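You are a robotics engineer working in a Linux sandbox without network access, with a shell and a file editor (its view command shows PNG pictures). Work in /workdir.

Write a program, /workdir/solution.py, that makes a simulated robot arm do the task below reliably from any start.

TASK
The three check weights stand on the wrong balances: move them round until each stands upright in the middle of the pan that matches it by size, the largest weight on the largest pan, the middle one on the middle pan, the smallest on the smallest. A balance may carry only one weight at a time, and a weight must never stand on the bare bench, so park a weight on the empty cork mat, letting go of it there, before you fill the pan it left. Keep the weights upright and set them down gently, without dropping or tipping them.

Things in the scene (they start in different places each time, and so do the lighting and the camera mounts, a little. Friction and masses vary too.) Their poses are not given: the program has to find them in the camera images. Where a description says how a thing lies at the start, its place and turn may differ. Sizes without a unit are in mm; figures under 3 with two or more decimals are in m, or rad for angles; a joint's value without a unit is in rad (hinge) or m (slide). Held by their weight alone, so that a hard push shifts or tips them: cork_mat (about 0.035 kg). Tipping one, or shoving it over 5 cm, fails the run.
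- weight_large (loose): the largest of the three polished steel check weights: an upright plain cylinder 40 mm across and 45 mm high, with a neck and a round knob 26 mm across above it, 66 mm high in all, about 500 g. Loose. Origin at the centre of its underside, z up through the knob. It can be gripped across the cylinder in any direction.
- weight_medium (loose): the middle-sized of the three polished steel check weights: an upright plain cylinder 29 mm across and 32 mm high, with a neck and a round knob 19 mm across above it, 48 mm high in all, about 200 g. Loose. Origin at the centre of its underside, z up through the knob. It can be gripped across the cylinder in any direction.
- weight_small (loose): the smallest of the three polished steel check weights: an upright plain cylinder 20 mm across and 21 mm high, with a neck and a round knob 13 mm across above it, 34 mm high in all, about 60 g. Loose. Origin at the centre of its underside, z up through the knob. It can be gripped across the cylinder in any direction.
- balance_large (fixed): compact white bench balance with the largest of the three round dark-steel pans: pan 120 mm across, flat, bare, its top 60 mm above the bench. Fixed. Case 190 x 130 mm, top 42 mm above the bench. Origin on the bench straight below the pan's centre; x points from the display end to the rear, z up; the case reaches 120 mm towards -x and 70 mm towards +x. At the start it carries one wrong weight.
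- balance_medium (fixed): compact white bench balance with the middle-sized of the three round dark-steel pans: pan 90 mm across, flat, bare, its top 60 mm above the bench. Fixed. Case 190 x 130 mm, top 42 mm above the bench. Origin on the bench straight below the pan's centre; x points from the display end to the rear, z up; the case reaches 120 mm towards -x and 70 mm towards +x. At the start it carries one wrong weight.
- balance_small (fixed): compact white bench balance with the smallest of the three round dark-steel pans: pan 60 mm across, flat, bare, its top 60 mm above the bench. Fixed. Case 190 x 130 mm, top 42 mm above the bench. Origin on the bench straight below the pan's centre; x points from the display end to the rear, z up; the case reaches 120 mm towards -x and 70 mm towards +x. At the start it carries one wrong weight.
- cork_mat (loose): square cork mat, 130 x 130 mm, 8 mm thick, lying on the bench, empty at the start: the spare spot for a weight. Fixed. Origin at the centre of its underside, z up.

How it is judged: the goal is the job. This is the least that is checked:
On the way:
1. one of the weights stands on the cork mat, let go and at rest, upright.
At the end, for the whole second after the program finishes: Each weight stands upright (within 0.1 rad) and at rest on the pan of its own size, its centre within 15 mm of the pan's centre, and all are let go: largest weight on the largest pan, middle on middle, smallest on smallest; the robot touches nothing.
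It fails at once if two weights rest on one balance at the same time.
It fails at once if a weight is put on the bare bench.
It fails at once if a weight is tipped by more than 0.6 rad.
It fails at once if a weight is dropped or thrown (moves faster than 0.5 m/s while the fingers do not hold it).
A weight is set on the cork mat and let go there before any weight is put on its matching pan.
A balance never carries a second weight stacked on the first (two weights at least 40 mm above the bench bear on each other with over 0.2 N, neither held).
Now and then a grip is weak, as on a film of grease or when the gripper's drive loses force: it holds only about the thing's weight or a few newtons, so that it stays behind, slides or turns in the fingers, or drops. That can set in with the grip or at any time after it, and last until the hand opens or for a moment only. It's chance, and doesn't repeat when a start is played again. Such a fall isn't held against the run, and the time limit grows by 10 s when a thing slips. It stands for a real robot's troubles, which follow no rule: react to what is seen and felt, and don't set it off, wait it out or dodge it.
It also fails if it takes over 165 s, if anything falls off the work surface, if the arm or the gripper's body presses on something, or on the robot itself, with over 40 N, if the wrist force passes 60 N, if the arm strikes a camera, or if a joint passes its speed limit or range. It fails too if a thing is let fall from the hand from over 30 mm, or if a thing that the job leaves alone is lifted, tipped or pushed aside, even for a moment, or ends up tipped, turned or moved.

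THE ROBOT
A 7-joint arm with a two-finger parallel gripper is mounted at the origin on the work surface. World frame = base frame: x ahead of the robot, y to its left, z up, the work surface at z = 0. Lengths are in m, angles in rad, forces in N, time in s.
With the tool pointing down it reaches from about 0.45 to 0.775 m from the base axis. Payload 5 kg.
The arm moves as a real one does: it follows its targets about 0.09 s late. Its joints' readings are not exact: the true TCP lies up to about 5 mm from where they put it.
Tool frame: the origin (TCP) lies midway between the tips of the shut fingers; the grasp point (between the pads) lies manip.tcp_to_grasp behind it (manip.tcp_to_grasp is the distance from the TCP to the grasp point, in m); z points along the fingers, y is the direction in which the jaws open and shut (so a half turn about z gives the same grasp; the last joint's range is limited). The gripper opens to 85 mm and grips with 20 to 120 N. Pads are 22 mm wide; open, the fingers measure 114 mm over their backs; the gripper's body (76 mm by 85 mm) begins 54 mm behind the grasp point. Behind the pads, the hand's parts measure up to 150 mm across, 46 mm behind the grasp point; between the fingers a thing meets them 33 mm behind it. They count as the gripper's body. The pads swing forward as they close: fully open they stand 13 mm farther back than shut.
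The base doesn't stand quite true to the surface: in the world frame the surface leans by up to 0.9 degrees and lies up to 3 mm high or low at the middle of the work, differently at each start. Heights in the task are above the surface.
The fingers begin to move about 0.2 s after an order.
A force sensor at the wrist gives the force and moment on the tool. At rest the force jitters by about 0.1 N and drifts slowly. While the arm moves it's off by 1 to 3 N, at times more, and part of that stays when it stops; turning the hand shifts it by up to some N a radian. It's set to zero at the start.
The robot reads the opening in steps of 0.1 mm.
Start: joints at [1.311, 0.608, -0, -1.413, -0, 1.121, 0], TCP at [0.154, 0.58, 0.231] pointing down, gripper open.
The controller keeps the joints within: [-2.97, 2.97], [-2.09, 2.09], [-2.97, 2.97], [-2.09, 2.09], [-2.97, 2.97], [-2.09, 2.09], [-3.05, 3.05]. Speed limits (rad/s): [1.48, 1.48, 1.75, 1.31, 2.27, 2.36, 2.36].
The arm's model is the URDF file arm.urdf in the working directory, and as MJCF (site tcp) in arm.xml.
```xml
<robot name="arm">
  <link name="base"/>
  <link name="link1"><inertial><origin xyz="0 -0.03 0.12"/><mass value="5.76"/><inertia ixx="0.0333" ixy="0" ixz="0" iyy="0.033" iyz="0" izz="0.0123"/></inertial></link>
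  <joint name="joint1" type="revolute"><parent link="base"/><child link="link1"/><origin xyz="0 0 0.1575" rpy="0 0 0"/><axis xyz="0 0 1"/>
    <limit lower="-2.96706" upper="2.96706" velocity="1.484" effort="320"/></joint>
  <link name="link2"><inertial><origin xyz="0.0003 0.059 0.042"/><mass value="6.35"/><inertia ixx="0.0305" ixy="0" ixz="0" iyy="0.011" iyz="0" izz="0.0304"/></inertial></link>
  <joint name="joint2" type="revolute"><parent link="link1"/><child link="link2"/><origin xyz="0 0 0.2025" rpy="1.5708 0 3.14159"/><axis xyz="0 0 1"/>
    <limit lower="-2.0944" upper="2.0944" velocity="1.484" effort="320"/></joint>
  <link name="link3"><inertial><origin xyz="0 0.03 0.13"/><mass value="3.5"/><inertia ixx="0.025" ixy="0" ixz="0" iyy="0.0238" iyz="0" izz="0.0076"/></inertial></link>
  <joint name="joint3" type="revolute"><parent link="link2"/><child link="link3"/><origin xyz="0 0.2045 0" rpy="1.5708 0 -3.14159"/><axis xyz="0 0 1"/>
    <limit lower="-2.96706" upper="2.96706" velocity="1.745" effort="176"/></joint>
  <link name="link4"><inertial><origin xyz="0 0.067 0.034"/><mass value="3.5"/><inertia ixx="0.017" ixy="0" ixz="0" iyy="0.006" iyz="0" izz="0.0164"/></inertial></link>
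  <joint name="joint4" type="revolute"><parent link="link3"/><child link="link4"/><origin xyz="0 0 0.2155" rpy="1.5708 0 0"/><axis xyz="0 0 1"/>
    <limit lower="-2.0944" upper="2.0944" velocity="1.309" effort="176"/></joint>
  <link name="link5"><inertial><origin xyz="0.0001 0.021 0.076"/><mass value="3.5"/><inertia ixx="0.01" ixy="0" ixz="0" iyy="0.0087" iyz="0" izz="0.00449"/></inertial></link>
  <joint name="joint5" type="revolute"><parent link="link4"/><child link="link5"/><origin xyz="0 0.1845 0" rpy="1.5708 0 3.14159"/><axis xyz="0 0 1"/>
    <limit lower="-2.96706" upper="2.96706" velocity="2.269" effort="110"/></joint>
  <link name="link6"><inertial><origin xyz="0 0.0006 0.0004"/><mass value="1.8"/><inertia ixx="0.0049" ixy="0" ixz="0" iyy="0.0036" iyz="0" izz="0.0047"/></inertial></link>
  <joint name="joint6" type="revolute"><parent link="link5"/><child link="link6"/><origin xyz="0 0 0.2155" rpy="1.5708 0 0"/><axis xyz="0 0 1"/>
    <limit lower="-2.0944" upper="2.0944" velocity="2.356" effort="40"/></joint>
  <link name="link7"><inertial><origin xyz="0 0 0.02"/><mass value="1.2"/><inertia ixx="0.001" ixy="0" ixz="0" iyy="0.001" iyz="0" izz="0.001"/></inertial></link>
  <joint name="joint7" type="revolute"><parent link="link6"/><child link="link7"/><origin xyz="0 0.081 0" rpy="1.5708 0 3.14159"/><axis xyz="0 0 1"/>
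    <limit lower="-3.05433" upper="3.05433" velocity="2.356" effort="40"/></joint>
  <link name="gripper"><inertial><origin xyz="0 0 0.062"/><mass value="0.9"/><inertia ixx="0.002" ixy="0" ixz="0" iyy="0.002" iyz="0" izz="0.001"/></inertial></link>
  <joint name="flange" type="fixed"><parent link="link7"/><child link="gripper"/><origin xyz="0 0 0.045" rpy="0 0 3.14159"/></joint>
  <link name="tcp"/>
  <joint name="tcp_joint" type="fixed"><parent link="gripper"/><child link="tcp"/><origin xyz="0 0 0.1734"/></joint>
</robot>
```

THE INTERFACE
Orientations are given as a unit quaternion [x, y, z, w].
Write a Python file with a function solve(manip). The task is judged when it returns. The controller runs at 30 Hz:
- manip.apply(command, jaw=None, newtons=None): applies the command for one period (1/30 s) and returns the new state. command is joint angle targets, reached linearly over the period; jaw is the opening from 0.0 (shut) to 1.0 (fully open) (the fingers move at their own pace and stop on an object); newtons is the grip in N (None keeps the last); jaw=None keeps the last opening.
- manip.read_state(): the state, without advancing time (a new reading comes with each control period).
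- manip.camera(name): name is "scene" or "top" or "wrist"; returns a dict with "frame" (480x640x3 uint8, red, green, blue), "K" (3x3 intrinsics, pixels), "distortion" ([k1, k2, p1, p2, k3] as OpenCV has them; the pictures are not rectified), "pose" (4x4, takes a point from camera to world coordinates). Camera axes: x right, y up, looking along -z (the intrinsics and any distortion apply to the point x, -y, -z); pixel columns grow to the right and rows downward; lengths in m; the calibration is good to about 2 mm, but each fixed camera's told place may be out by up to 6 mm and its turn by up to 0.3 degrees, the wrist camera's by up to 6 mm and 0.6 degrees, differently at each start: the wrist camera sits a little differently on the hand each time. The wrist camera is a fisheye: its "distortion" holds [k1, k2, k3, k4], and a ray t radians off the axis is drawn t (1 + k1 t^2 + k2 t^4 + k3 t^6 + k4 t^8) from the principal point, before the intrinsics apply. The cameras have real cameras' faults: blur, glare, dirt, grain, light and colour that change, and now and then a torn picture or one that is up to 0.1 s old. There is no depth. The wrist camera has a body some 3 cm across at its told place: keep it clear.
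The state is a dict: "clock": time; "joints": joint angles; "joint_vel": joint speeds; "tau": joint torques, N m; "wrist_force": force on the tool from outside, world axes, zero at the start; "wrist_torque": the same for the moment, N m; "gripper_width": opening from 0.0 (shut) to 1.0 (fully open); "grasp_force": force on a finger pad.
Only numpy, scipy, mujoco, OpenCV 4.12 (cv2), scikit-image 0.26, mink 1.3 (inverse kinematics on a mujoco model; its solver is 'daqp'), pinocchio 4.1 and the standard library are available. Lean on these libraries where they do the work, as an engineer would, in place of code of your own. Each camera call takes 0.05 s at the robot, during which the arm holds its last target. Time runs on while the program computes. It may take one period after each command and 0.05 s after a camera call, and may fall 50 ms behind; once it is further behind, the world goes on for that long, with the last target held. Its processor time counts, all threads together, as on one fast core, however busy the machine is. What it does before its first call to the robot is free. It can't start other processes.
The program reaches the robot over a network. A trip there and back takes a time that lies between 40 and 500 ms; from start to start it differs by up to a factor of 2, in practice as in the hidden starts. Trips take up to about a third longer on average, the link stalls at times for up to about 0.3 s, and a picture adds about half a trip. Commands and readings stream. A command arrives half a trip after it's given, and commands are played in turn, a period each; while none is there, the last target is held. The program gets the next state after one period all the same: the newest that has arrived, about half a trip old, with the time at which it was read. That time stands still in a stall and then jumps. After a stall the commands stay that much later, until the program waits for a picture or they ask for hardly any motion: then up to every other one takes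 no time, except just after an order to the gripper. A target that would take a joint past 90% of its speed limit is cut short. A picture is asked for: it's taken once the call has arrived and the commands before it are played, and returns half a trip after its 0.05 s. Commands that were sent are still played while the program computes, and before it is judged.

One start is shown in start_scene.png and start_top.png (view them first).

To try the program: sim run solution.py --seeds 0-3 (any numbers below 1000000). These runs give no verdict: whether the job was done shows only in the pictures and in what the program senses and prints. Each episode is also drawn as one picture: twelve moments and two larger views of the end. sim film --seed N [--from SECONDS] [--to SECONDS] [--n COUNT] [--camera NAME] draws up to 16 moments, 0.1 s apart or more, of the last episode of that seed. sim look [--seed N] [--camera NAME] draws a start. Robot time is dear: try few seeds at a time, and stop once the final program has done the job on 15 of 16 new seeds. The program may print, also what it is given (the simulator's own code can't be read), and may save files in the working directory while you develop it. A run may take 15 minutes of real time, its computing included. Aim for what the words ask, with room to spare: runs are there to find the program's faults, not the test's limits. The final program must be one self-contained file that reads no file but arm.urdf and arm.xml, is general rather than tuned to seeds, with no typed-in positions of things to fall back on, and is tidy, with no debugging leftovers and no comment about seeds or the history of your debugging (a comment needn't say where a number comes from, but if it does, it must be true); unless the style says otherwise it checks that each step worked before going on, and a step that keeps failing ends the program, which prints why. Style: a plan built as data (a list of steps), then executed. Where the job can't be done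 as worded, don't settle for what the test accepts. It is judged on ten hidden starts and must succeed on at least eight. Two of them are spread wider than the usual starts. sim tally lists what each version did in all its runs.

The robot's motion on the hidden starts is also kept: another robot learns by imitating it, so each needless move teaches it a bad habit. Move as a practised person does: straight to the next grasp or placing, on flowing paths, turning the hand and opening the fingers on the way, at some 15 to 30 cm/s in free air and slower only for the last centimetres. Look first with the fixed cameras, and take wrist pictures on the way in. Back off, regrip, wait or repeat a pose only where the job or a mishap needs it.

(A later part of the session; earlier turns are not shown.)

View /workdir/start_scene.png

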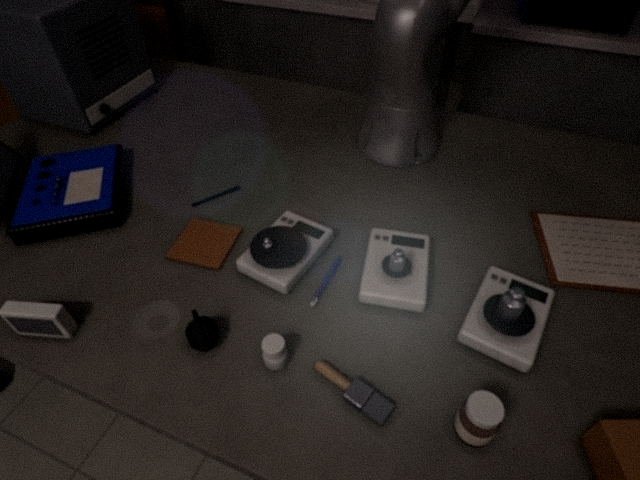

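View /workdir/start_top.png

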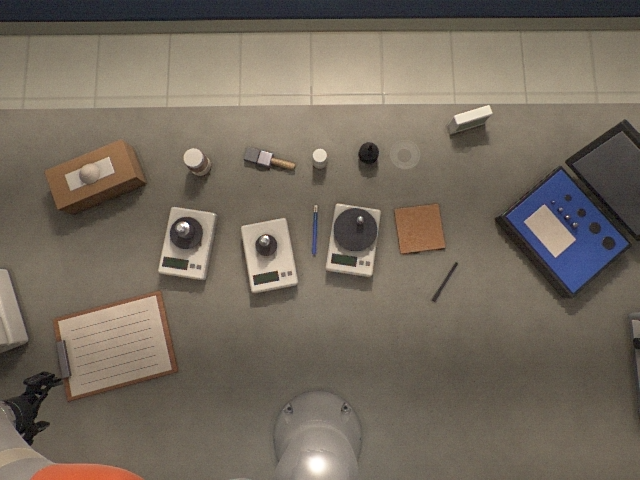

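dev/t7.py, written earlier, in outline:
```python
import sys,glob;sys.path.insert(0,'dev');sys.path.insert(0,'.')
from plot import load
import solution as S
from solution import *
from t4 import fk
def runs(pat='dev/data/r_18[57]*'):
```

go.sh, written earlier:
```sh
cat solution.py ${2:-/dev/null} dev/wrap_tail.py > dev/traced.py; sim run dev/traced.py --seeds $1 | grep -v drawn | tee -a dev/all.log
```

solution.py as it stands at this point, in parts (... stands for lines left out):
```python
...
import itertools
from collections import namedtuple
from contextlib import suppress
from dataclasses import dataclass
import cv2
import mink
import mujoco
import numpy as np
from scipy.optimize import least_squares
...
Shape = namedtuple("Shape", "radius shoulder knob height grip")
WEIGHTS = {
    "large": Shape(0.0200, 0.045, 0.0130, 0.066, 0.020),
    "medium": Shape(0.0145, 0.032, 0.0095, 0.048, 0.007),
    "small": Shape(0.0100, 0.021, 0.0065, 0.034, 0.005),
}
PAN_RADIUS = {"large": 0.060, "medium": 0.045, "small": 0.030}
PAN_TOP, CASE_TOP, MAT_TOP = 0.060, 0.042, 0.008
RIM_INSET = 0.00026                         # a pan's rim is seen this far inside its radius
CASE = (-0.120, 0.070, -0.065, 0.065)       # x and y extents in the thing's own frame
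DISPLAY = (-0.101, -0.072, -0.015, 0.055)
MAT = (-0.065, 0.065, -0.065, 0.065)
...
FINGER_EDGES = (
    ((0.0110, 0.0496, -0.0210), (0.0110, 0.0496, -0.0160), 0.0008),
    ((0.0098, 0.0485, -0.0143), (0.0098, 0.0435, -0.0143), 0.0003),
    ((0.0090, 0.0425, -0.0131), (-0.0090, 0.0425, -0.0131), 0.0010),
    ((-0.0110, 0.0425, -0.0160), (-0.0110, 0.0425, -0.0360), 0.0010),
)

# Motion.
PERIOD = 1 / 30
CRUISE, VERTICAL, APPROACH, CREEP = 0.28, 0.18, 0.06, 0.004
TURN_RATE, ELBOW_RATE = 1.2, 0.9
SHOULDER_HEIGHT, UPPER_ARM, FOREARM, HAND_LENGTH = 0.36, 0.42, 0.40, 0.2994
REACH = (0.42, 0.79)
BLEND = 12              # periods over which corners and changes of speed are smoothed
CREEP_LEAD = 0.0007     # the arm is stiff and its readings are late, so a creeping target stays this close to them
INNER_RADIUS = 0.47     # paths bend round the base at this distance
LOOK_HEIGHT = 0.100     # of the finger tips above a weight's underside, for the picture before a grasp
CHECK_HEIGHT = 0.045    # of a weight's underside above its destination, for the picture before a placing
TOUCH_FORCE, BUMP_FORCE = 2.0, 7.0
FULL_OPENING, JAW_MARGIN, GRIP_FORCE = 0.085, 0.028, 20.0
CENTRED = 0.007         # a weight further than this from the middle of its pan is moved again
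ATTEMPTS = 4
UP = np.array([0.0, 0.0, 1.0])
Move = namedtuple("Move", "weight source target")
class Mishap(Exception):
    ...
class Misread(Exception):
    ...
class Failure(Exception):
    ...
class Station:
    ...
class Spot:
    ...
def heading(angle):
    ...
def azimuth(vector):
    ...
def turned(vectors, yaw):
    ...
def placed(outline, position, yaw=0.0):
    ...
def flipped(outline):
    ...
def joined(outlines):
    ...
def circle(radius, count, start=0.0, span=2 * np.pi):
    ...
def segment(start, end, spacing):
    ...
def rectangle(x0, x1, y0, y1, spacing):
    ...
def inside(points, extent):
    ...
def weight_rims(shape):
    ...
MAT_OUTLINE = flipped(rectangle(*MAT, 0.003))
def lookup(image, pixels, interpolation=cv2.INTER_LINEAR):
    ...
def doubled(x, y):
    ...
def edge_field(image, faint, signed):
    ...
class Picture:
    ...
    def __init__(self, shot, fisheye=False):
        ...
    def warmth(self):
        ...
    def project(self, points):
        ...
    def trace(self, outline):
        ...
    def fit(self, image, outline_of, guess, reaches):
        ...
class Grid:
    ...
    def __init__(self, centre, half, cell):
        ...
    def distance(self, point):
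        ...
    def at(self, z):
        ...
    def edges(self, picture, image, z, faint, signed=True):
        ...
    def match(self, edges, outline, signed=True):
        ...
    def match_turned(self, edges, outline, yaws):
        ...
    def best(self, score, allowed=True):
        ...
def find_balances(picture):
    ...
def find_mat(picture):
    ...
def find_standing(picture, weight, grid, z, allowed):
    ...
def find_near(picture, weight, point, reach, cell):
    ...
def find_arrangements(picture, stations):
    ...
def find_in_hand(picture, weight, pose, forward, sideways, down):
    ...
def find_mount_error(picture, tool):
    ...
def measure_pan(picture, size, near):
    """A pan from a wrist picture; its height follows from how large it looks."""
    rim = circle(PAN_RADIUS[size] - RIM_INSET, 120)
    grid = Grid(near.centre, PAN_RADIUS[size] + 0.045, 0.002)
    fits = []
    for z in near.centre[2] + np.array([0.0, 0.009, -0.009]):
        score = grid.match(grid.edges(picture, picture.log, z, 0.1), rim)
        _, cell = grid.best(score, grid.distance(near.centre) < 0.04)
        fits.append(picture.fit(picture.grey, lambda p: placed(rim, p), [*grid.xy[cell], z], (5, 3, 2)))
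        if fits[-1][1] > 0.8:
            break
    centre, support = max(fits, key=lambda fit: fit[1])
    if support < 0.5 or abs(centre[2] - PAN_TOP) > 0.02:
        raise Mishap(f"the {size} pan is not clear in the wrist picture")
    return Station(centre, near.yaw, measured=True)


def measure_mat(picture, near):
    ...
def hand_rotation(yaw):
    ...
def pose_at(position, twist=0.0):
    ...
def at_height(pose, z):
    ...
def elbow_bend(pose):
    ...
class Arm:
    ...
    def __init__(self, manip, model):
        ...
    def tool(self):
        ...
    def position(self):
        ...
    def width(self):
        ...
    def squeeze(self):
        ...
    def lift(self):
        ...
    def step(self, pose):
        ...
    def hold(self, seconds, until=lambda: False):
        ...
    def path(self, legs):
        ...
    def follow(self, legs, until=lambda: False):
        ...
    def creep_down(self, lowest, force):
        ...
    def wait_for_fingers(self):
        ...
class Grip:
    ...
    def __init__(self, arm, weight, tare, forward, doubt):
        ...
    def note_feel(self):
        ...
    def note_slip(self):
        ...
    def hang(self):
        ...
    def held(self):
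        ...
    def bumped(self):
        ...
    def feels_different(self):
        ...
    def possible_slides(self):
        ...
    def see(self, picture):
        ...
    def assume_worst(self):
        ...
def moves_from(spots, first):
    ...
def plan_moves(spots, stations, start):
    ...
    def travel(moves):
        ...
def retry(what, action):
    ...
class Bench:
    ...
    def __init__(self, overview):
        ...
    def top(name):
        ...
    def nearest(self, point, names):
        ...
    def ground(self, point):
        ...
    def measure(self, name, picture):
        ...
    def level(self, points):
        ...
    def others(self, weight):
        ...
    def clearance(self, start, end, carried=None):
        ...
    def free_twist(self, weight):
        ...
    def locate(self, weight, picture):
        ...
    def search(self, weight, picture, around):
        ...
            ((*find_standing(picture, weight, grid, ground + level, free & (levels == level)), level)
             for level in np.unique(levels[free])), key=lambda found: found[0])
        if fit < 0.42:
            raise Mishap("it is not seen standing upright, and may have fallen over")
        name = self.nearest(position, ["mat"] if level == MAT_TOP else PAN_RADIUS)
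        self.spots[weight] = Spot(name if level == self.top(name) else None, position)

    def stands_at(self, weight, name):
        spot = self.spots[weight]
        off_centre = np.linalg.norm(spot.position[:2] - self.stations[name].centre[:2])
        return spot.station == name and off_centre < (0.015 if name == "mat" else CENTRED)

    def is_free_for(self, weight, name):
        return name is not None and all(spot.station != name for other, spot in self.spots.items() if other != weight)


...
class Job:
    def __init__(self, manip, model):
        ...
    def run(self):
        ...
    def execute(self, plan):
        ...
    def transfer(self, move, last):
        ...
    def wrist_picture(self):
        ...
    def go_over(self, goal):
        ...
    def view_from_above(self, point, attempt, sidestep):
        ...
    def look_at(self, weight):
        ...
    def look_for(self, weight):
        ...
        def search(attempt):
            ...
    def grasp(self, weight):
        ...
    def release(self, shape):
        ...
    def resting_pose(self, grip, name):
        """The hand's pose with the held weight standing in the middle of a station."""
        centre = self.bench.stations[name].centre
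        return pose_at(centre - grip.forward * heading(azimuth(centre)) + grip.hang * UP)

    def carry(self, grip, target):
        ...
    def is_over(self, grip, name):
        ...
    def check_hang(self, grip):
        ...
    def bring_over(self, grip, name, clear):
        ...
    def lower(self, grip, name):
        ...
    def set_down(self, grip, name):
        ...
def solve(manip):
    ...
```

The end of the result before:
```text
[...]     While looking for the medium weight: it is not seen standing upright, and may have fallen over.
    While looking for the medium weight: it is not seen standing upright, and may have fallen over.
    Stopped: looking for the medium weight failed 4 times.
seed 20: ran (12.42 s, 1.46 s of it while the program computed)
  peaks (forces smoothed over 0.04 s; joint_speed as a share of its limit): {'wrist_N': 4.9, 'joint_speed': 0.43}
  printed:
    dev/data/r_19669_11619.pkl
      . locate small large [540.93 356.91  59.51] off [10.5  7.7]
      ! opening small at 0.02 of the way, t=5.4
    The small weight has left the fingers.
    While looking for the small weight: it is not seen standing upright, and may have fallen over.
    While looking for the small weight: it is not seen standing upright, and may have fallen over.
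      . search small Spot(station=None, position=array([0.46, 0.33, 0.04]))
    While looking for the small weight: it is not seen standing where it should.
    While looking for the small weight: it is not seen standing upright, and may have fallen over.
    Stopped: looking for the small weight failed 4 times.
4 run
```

```bash
cd /workdir; python3 - <<'E'
import pickle,cv2,numpy as np
rows=[]
for f in ('11616','11617','11618','11619'):
    o=pickle.load(open(f'dev/data/r_19669_{f}.pkl','rb')); rows.append(np.hstack([s[1]['frame'][:420,:,::-1] for s in (o['shots'][4],o['shots'][6],o['shots'][-1])]))
cv2.imwrite('dev/o.png',np.vstack(rows))
E
sim film --seed 18 --from 5.3 --to 6.9 --n 16 --camera wrist
```

View /workdir/dev/o.png

```text
picture: /workdir/pics/part_4_18.png
```

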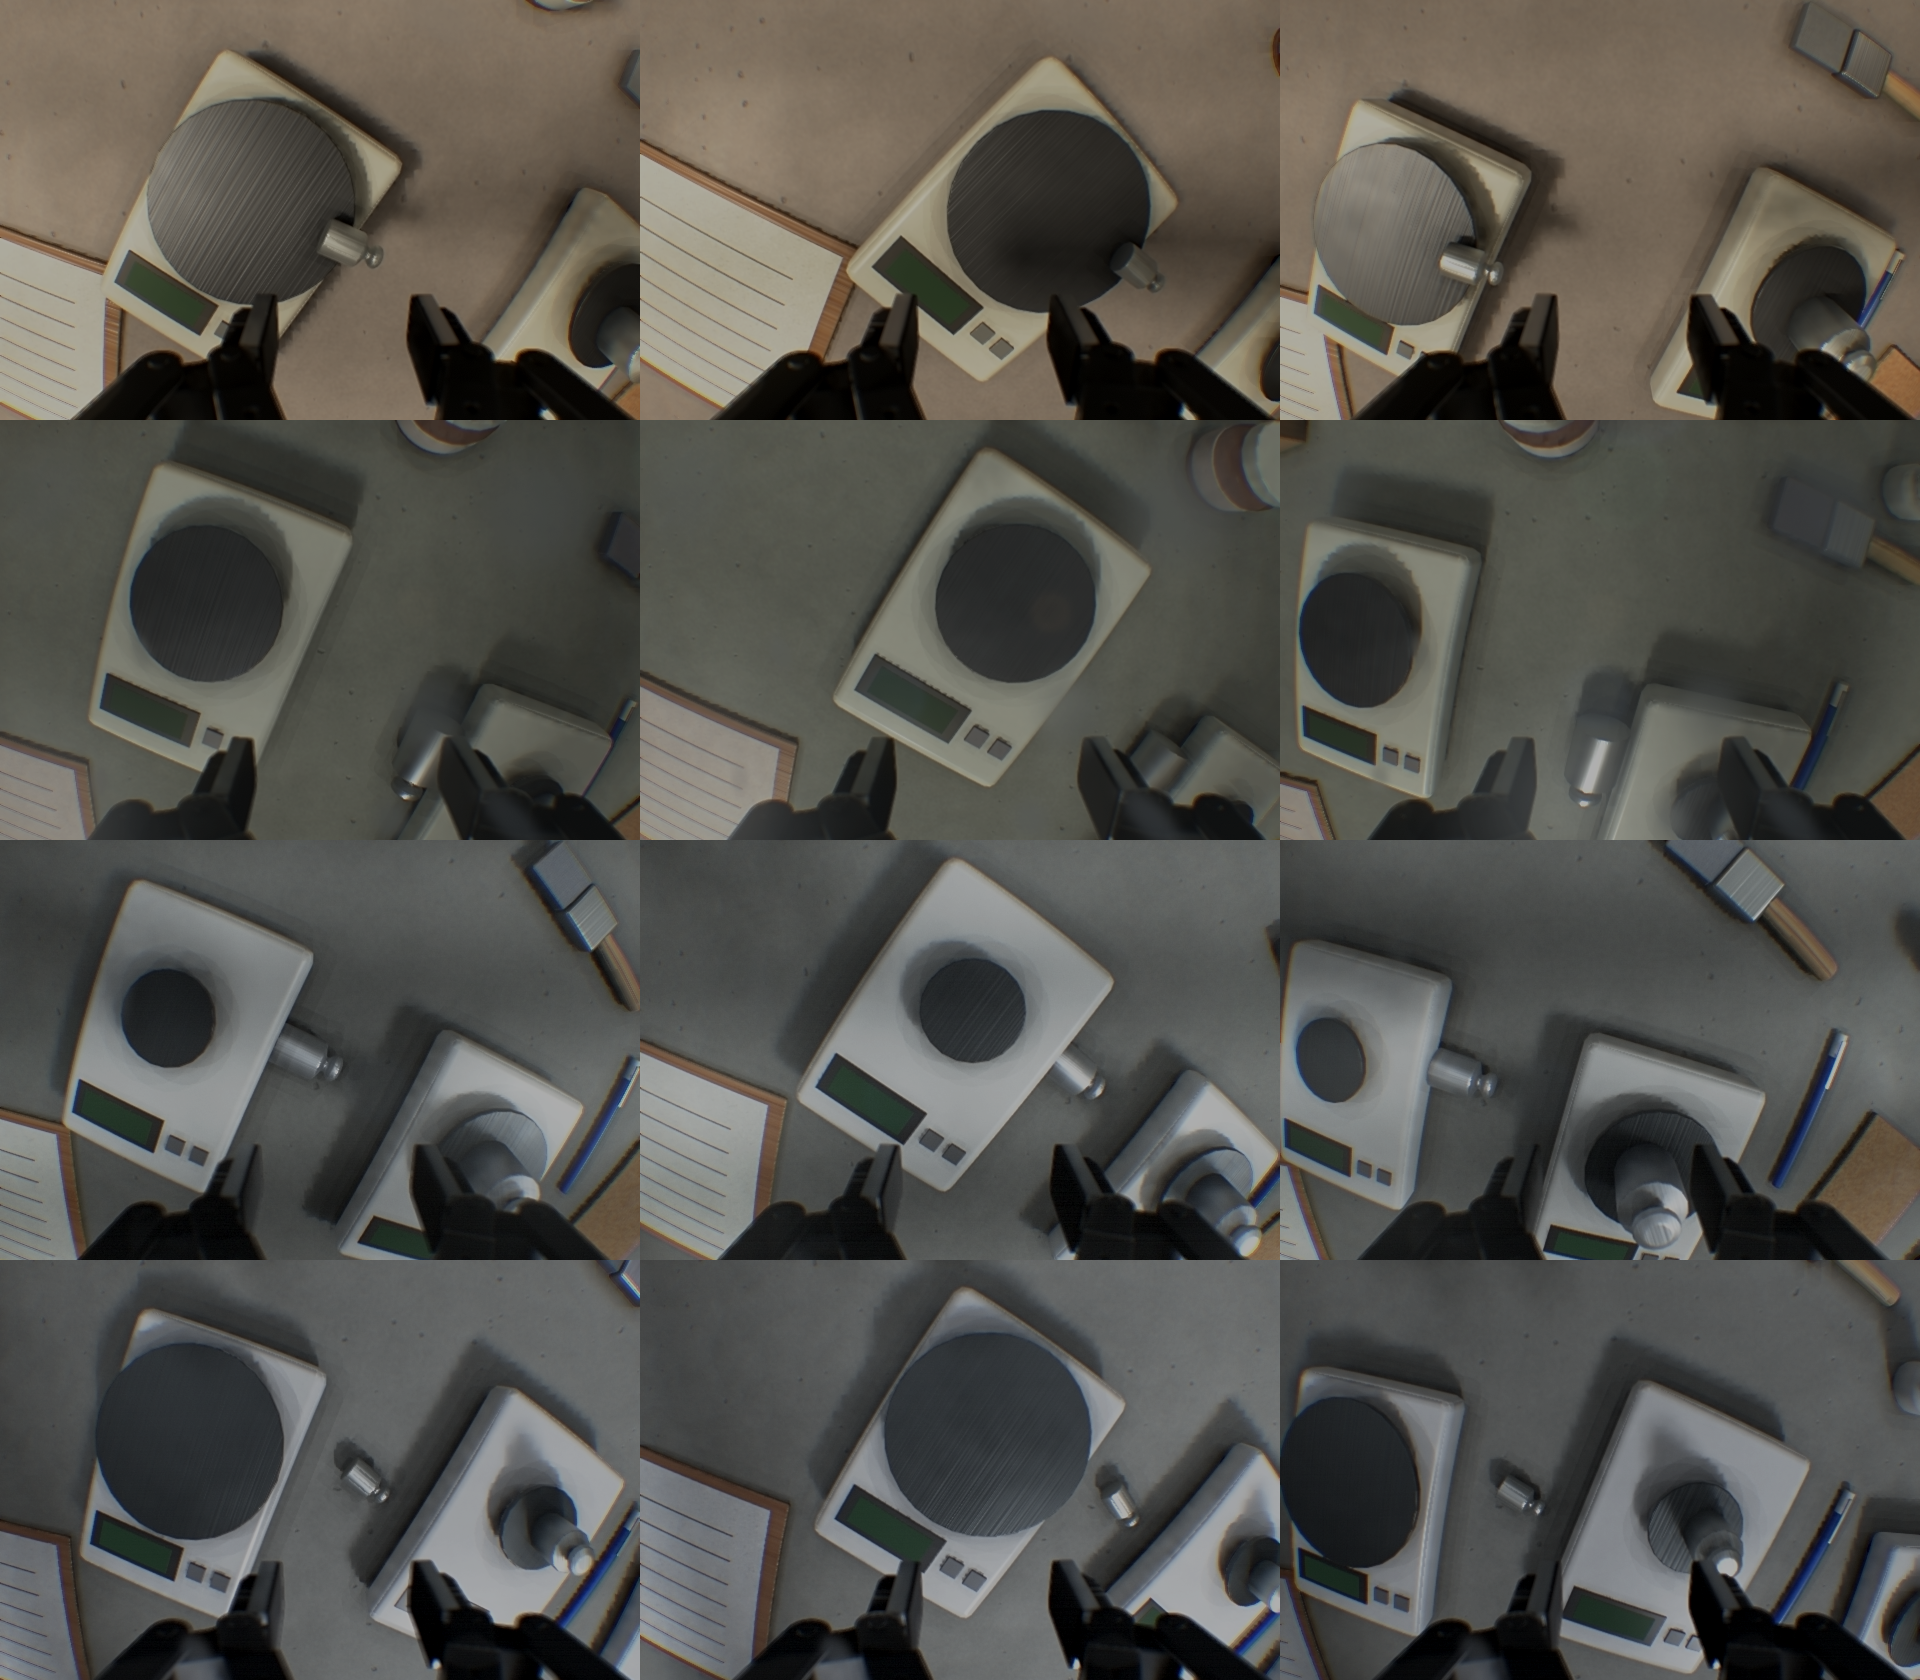

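```bash
cd /workdir; cat > dev/stray.py <<'E'

# ---- development only: leaves the weight standing part of the way along, or lets it slide, to exercise the recovery
import random as _r
_bring = Job.bring_over
_seen = {}
def _bring_stray(self, grip, name, clear):
    arm, b = self.arm, self.bench
    key = (grip.weight, name); first = key not in _seen and not grip.slipped; _seen[key] = 1
    rng = _r.Random(int(abs(arm.pose[1]) * 1e7)); _seen['n'] = _seen.get('n', 0) + first
    if first and _seen['n'] in (1, 3):
        R = grip.shape.radius; ring = np.r_[circle(R + .008, 16)[0], [[0, 0, 0]]]
        for _ in range(500):
            p = arm.pose[:3] + rng.uniform(.1, .8) * (b.stations[name].centre - arm.pose[:3]) + [rng.uniform(-.05, .05), rng.uniform(-.02, .02), 0]
            lv = b.level(p + ring)
            if np.ptp(lv) == 0 and lv[0] in (0, CASE_TOP) and all(np.linalg.norm((p - q)[:2]) > .09 for _, q in b.others(grip.weight)):
                old = b.spots[grip.weight]; p[2] = lv[0] + b.ground(p); b.spots[grip.weight] = Spot(None, p)
                tw = b.free_twist(grip.weight); b.spots[grip.weight] = old
                g = pose_at(p + (grip.hang + .012) * UP, tw); print('  ! leaving', grip.weight, p * 1e3)
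                arm.follow([(at_height(arm.pose, .17), VERTICAL), (at_height(g, .17), CRUISE), (g, VERTICAL)])
                arm.opening = 2 * R + .012; arm.hold(.7); arm.follow([(at_height(g, .16), VERTICAL), (pose_at(np.r_[p[:2] + [0, .06], .16]), CRUISE)])
                arm.opening = 0.; arm.hold(.5)
                return False
    if first and _seen['n'] in (2, 4):
        step = arm.step; st = {'n': -rng.randint(5, 35)}
        def hook(pose):
            st['n'] += 1
            if st['n'] == 1: arm.opening = 2 * grip.shape.radius + .001; print('  ! sliding', grip.weight, 't=%.1f' % arm.state['clock'])
            if st['n'] == 2: arm.opening = 0.; arm.step = step
            step(pose)
        arm.step = hook
    return _bring(self, grip, name, clear)
Job.bring_over = _bring_stray
E
bash dev/go.sh 21-23 dev/stray.py
```

```text
seed 21: ran (70.73 s, 1.84 s of it while the program computed)
  peaks (forces smoothed over 0.04 s; joint_speed as a share of its limit): {'wrist_N': 13.79, 'joint_speed': 0.62}
  printed:
    dev/data/r_19761_16996.pkl
      . locate large medium [608.47 349.53  61.63] off [ 6.3 -3.5]
      . find_in_hand large 0.66 [-0.1  0.2  0. ]
      . free_twist 0.87
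      ! leaving large [558.46 264.54   1.63]
    The large weight has left the fingers.
      . search large Spot(station=None, position=array([0.56, 0.26, 0.  ]))
      . locate large None [561.46 259.54   1.63] off [-40.71 -93.49]
    While moving the large weight to the mat: it is not yet in its place.
      . free_twist 0.87
      . find_in_hand large 0.73 [-0.1 -0.4  0. ]
      . find_in_hand large 0.67 [-0.1 -0.2 -1.3]
      . creep_down True at +1.68 mm, t=20.8
    Done moving the large weight to the mat.
      . locate medium small [ 566.36 -113.52   65.6 ] off [-0.7 -7.7]
      . find_in_hand medium 0.57 [-0.4  0.8  0. ]
      ! sliding medium t=24.6
    The medium weight is slipping.
      . find_in_hand medium 0.58 [-0.4  0.2  5.6]
      . find_in_hand medium 0.60 [-0.4  0.2  5.6]
      . creep_down True at +1.11 mm, t=28.3
      . search medium Spot(station='small', position=array([ 0.57, -0.11,  0.07]))
      . locate medium small [ 566.94 -105.79   65.08] off [0. 0.]
    While moving the medium weight to the medium pan: it is not yet in its place.
      . find_in_hand medium 0.61 [-0.1  0.8  0. ]
      . find_in_hand medium 0.65 [-0.1  0.2 -0.1]
      . creep_down True at +0.72 mm, t=35.4
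    Done moving the medium weight to the medium pan.
      . locate small large [584.54 161.51  63.  ] off [-14.7  35. ]
      . find_in_hand small 0.57 [-0.1  1.4  0. ]
      . free_twist 1.22
      ! leaving small [612.7   24.49   3.  ]
    The small weight has left the fingers.
      . search small Spot(station=None, position=array([0.62, 0.02, 0.  ]))
      . locate small None [616.7   21.49   3.  ] off [  17.46 -105.03]
    While moving the small weight to the small pan: it is not yet in its place.
      . free_twist 1.22
      . find_in_hand small 0.66 [-0.1  0.8  0. ]
      . find_in_hand small 0.52 [-0.1  0.2 -0.1]
      . creep_down True at -0.53 mm, t=55.0
    Done moving the small weight to the small pan.
      . locate large mat [ 542.34 -266.33   13.83] off [0. 0.]
      . find_in_hand large 0.62 [-0.4  0.8  0. ]
      ! sliding large t=58.8
    The large weight is slipping.
      . find_in_hand large 0.55 [-0.4  0.2 30.3]
      . creep_down True at +0.35 mm, t=60.2
      . search large Spot(station='mat', position=array([ 0.54, -0.27,  0.01]))
      . locate large mat [ 542.34 -266.33   13.83] off [ 0. -0.]
    While moving the large weight to the large pan: it is not yet in its place.
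      . find_in_hand large 0.61 [-0.4  0.2  0. ]
      . find_in_hand large 0.59 [-0.4  0.2  0.8]
      . creep_down True at -0.41 mm, t=67.9
      . locate large large [600.29 126.08  62.25] off [1.4 0. ]
    Done moving the large weight to the large pan.
seed 22: ran (80.26 s, 1.49 s of it while the program computed)
  peaks (forces smoothed over 0.04 s; joint_speed as a share of its limit): {'wrist_N': 17.4, 'joint_speed': 0.66}
  printed:
    dev/data/r_19761_16997.pkl
      . locate medium small [500.94 123.91  61.08] off [-7.7  0.7]
      . find_in_hand medium 0.59 [-0.4  0.8  0. ]
      . free_twist 0.17
      ! leaving medium [514.23 317.91   1.08]
    The medium weight has left the fingers.
      . search medium Spot(station=None, position=array([0.51, 0.32, 0.  ]))
      . locate medium None [514.23 317.51  -1.21] off [ -33.4  -124.66]
    While moving the medium weight to the mat: it is not yet in its place.
      . free_twist 0.17
      . find_in_hand medium 0.61 [-1.  -0.4  0. ]
      . find_in_hand medium 0.66 [-1.   0.2 -0.7]
      . creep_down True at -0.02 mm, t=19.2
    Done moving the medium weight to the mat.
      . locate small large [ 515.46 -107.94   60.72] off [-33.6  -2.8]
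      . find_in_hand small 0.65 [-1.   0.2  0. ]
      ! sliding small t=24.8
    The small weight is slipping.
      . find_in_hand small 0.57 [-1.   0.2  6.2]
      . find_in_hand small 0.50 [-1.   0.2  6.5]
      . creep_down True at -0.60 mm, t=29.8
      . search small Spot(station='large', position=array([ 0.55, -0.11,  0.06]))
      . locate small large [ 549.74 -105.29   60.36] off [0.7 0. ]
    While moving the small weight to the small pan: it is not yet in its place.
      . find_in_hand small 0.72 [-1.   0.2  0. ]
      . find_in_hand small 0.62 [-1.   0.2  0.8]
      . creep_down True at -1.78 mm, t=37.0
    Done moving the small weight to the small pan.
      . locate large medium [ 535.5  -362.29   62.57] off [-4.2  7.7]
      . find_in_hand large 0.60 [-0.4 -0.4  0. ]
      . free_twist -0.70
      ! leaving large [ 497.05 -270.02    2.57]
    The large weight has left the fingers.
      . search large Spot(station=None, position=array([ 0.5 , -0.28,  0.  ]))
      . locate large None [ 500.75 -274.62    2.57] off [-38.95  95.36]
    While moving the large weight to the large pan: it is not yet in its place.
      . free_twist -0.70
      . find_in_hand large 0.45 [0.5 0.8 0. ]
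      . find_in_hand large 0.56 [ 0.5 -0.2 -1.3]
      . creep_down True at +1.45 mm, t=56.0
    Done moving the large weight to the large pan.
      . locate medium mat [548.33 443.57   6.78] off [0.7 1.4]
      . find_in_hand medium 0.67 [-1.6 -1.   0. ]
      ! sliding medium t=62.3
    The medium weight is slipping.
      . find_in_hand medium 0.61 [-1.6  0.2  7.7]
      . find_in_hand medium 0.64 [-1.6  0.2  7.1]
      . creep_down True at +0.71 mm, t=67.2
      . search medium Spot(station='mat', position=array([0.55, 0.44, 0.01]))
      . locate medium mat [548.87 443.18   6.78] off [1.24 1.01]
    While moving the medium weight to the medium pan: it is not yet in its place.
      . find_in_hand medium 0.67 [-1.6 -0.4  0. ]
      . find_in_hand medium 0.65 [-1.6 -0.2  0.2]
      . creep_down True at -0.30 mm, t=77.3
      . locate medium medium [ 541.1  -370.77   62.73] off [ 1.4 -0.7]
    Done moving the medium weight to the medium pan.
seed 23: ran (76.36 s, 1.95 s of it while the program computed)
  peaks (forces smoothed over 0.04 s; joint_speed as a share of its limit): {'wrist_N': 14.99, 'joint_speed': 0.58}
  printed:
    dev/data/r_19761_16999.pkl
      . locate large medium [512.9  358.77  61.55] off [ 5.6 -1.4]
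      . find_in_hand large 0.70 [0.5 0.2 0. ]
      . free_twist 0.52
      ! leaving large [468.28 249.54   1.55]
    The large weight has left the fingers.
      . search large Spot(station=None, position=array([0.47, 0.25, 0.  ]))
      . locate large None [465.98 255.24   1.55] off [ -41.32 -104.93]
    While moving the large weight to the mat: it is not yet in its place.
      . free_twist 0.52
      . find_in_hand large 0.77 [-0.4 -0.4  0. ]
    The large weight has left the fingers.
      . search large Spot(station=None, position=array([0.46, 0.26, 0.  ]))
      . locate large None [463.98 256.24   1.55] off [ -43.32 -103.93]
    While moving the large weight to the mat: it is not yet in its place.
      . free_twist 0.52
      . find_in_hand large 0.77 [-0.4 -0.4  0. ]
      . find_in_hand large 0.56 [-0.4 -0.6  1.7]
      . creep_down True at -0.20 mm, t=25.6
    Done moving the large weight to the mat.
      . locate medium small [ 570.68 -349.01   68.33] off [0. 7.]
      . find_in_hand medium 0.54 [0.8 0.2 0. ]
      ! sliding medium t=30.7
    The medium weight is slipping.
      . find_in_hand medium 0.50 [ 0.8  0.2 10.1]
      . find_in_hand medium 0.66 [0.8 0.2 9.5]
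      . creep_down True at +1.21 mm, t=35.3
      . search medium Spot(station='small', position=array([ 0.57, -0.36,  0.07]))
      . locate medium small [ 570.75 -355.29   67.83] off [0.  0.7]
    While moving the medium weight to the medium pan: it is not yet in its place.
      . find_in_hand medium 0.56 [-0.1 -0.4  0. ]
      . find_in_hand medium 0.71 [-0.1 -0.2 -1. ]
      . creep_down True at +0.27 mm, t=43.9
    Done moving the medium weight to the medium pan.
      . locate small large [589.59 132.79  63.52] off [16.8 12.6]
      . find_in_hand small 0.75 [0.2 0.2 0. ]
      . free_twist -0.70
      ! leaving small [ 544.4  -191.74    3.42]
    The small weight has left the fingers.
      . search small Spot(station=None, position=array([ 0.54, -0.19,  0.  ]))
      . locate small None [ 539.7  -193.74    3.42] off [  17.77 -151.68]
    While moving the small weight to the small pan: it is not yet in its place.
      . free_twist -0.52
      . find_in_hand small 0.64 [-1.3  1.4  0. ]
      . find_in_hand small 0.62 [-1.3  0.2 -0.4]
      . creep_down True at -2.19 mm, t=64.2
    Done moving the small weight to the small pan.
      . locate large mat [521.23 -42.06  11.42] off [-0.7  0. ]
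      . find_in_hand large 0.62 [-0.1  0.2  0. ]
      ! sliding large t=69.5
    The large weight is slipping.
      . find_in_hand large 0.61 [-0.1 -0.6 10.4]
      . creep_down True at -1.14 mm, t=73.2
      . search large Spot(station='large', position=array([0.57, 0.12, 0.06]))
      . locate large large [573.37 120.81  63.09] off [0.7 0.7]
    Done moving the large weight to the large pan.
3 run
```

```bash
cd /workdir; for s in $(seq 100 219); do for c in top wrist; do f=$(sim look --seed $s --camera $c | awk '{print $2}'); mv $f dev/looks/${c}_$s.png; done; done
cat > dev/t13.py <<'E'
import sys;sys.path.insert(0,'dev')
from t7 import *
import pickle
o=pickle.load(open(sorted(glob.glob('dev/data/cap*'))[0],'rb')); c=o['top'][0]; cw=o['wrist'][0]; T=fk(o['state']['joints'])
sup=[];_f=Picture.fit
def fit(s,*a):
    r=_f(s,*a);sup.append(r[1]);return r
Picture.fit=fit
_b=Grid.best; best=[]
def bb(s,*a):
    r=_b(s,*a);best.append(r[0]);return r
Grid.best=bb
M=[];B=[];mis=[];ims=[]
for s in range(100,220):
    cw['frame']=cv2.imread(f'dev/looks/wrist_{s}.png')[...,::-1]; sup.clear()
    try: e=find_mount_error(Picture(cw,True),T); M.append([*e*1e3,max(sup)])
    except Mishap as m: print(s,m,max(sup))
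    c['frame']=cv2.imread(f'dev/looks/top_{s}.png')[...,::-1]; best.clear(); p=Picture(c)
    try: b=Bench(p)
    except Mishap as m: print(s,m);continue
    sc=sorted((2*best[4*i]+max(best[4*i+1:4*i+4]))/3 for i in range(6)); B.append([sc[3],sc[2],best[24],*[np.linalg.norm(st.centre[:2]) for st in b.stations.values()]])
    if b.spots['small'].station!='large': mis.append(s)
    im=c['frame'][...,::-1].copy()
    for k,st in b.stations.items():
        for u in p.project(placed(MAT_OUTLINE if k=='mat' else circle(PAN_RADIUS[k],60),st.centre,st.yaw)[0]): im[tuple(u[::-1].round().astype(int))]=(0,0,255)
    ims.append(im[150:330,120:520])
M=np.array(M);B=np.array(B);print(M.min(0),M.max(0),np.sort(M[:,3])[:6]);print(B.min(0),B.max(0),mis)
k=np.argsort(B[:,0]-B[:,1])[:16]; cv2.imwrite('dev/o.png',np.vstack([np.hstack([ims[j] for j in k[i*4:i*4+4]]) for i in range(4)]))
P=[];Q=[]
for f,o,D,pic,st in runs('dev/data/r_19*'):
    for k in range(2,len(o['shots'])):
        p,T=pic(k); n=min(st,key=lambda s:np.linalg.norm(st[s].centre[:2]-T[:2,3])); d=np.linalg.norm(st[n].centre[:2]-T[:2,3]); held=D['g'][o['shots'][k][3]-1]>5; sup.clear()
        try:
            if n!='mat' and d<.05 and T[2,3]>.14 and not held: measure_pan(p,n,st[n]); P.append(max(sup))
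            if n=='mat' and d<.03 and held and T[2,3]>.05: measure_mat(p,st[n]); Q.append(max(sup))
        except Mishap as m: print(f,k,m,max(sup))
print(len(P),np.sort(P)[:12],np.sort(Q))
E
python3 dev/t13.py
```

View /workdir/dev/o.png

```text
[-5.82 -7.18 -4.67  0.6 ] [5.07 5.28 6.45 0.97] [0.6  0.64 0.64 0.64 0.65 0.66]
[0.6  0.28 0.66 0.51 0.51 0.51 0.41] [0.8  0.38 0.89 0.72 0.71 0.72 0.73] [211]
38 [0.8  0.82 0.82 0.83 0.83 0.86 0.86 0.86 0.86 0.87 0.88 0.88] [0.64 0.66 0.67 0.73 0.73 0.74 0.76 0.76 0.76]
```

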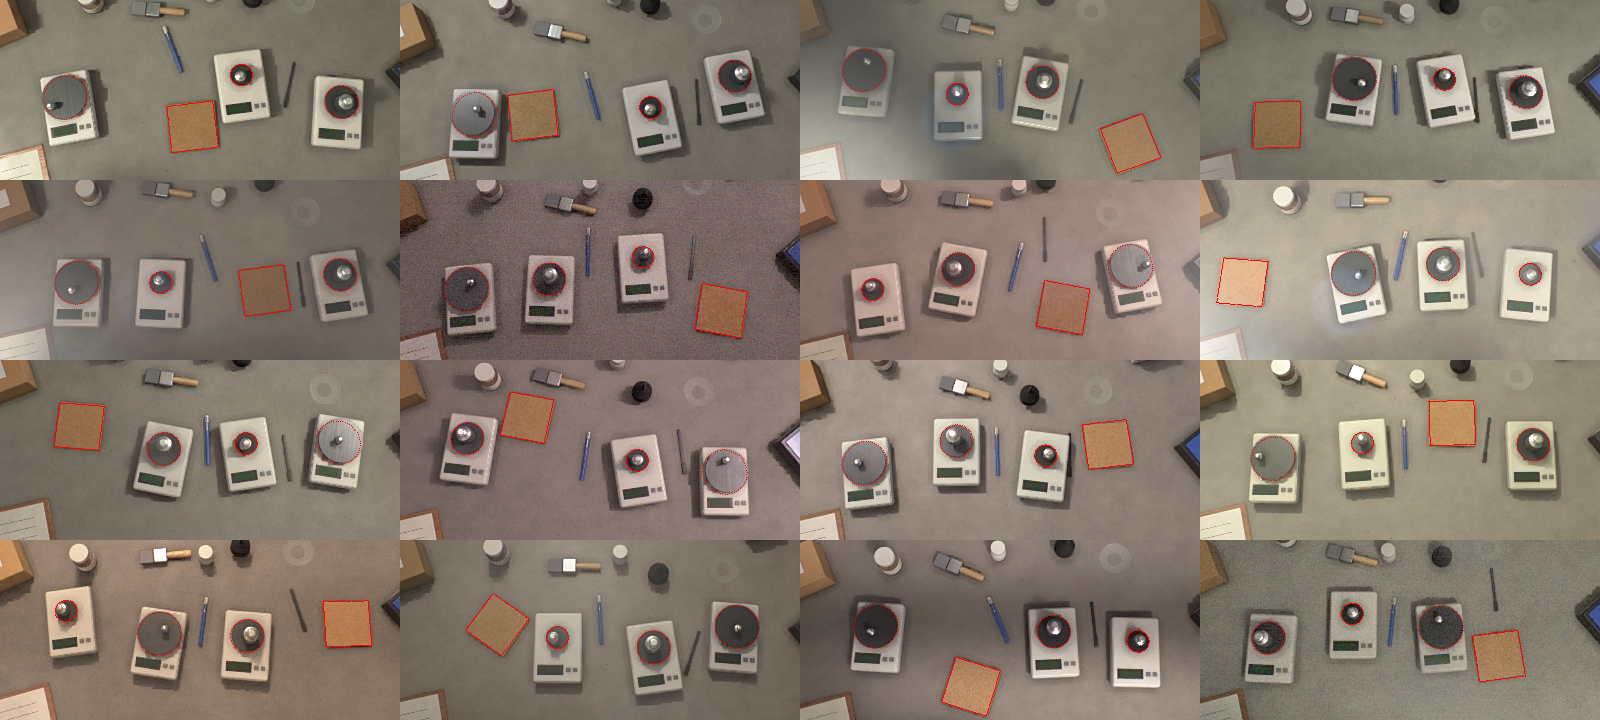

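```bash
cd /workdir; python3 - <<'E'
s=open('solution.py').read()
def rep(a,b):
    global s
    assert s.count(a)==1,a
    s=s.replace(a,b)
rep("REACH = (0.42, 0.79)\n","REACH, EASY_REACH = (0.415, 0.79), (0.45, 0.74)\n")
rep("if support < 0.5 or abs(centre","if support < 0.62 or abs(centre")
rep('''    def stands_at(self, weight, name):
        spot = self.spots[weight]
        off_centre = np.linalg.norm(spot.position[:2] - self.stations[name].centre[:2])
''','''    def aim(self, name):
        """Where on a station a weight belongs: the middle, or on the mat a spot near it that is easy to reach."""
        centre = self.stations[name].centre
        if name != "mat":
            return centre
        radius = np.linalg.norm(centre[:2])
        return centre + np.clip(np.clip(radius, *EASY_REACH) - radius, -0.03, 0.03) * heading(azimuth(centre))

    def stands_at(self, weight, name):
        spot = self.spots[weight]
        off_centre = np.linalg.norm(spot.position[:2] - self.aim(name)[:2])
''')
rep('''        """The hand's pose with the held weight standing in the middle of a station."""
        centre = self.bench.stations[name].centre
        return pose_at(centre - grip.forward * heading(azimuth(centre)) + grip.hang * UP)
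''','''        """The hand's pose with the held weight standing in its place on a station."""
        aim = self.bench.aim(name)
        return pose_at(aim - grip.forward * heading(azimuth(aim)) + grip.hang * UP)
''')
open('solution.py','w').write(s)
E
python3 - <<'E'
import sys;sys.path.insert(0,'dev')
from t7 import *
import pickle
c=pickle.load(open(sorted(glob.glob('dev/data/cap*'))[0],'rb'))['top'][0];R=[]
for s in range(220):
    c['frame']=cv2.imread(f'dev/looks/top_{s}.png')[...,::-1];R.append(np.linalg.norm(find_mat(Picture(c)).centre[:2]))
R=np.array(R);k=np.argsort(R);print(k[:6],R[k[:6]]*1e3,k[-4:],R[k[-4:]]*1e3)
E
```

```text
[172  98 196  52 179 140] [413.9  441.89 443.23 445.85 446.36 448.64] [199  53  97  84] [729.63 736.87 739.64 748.02]
```

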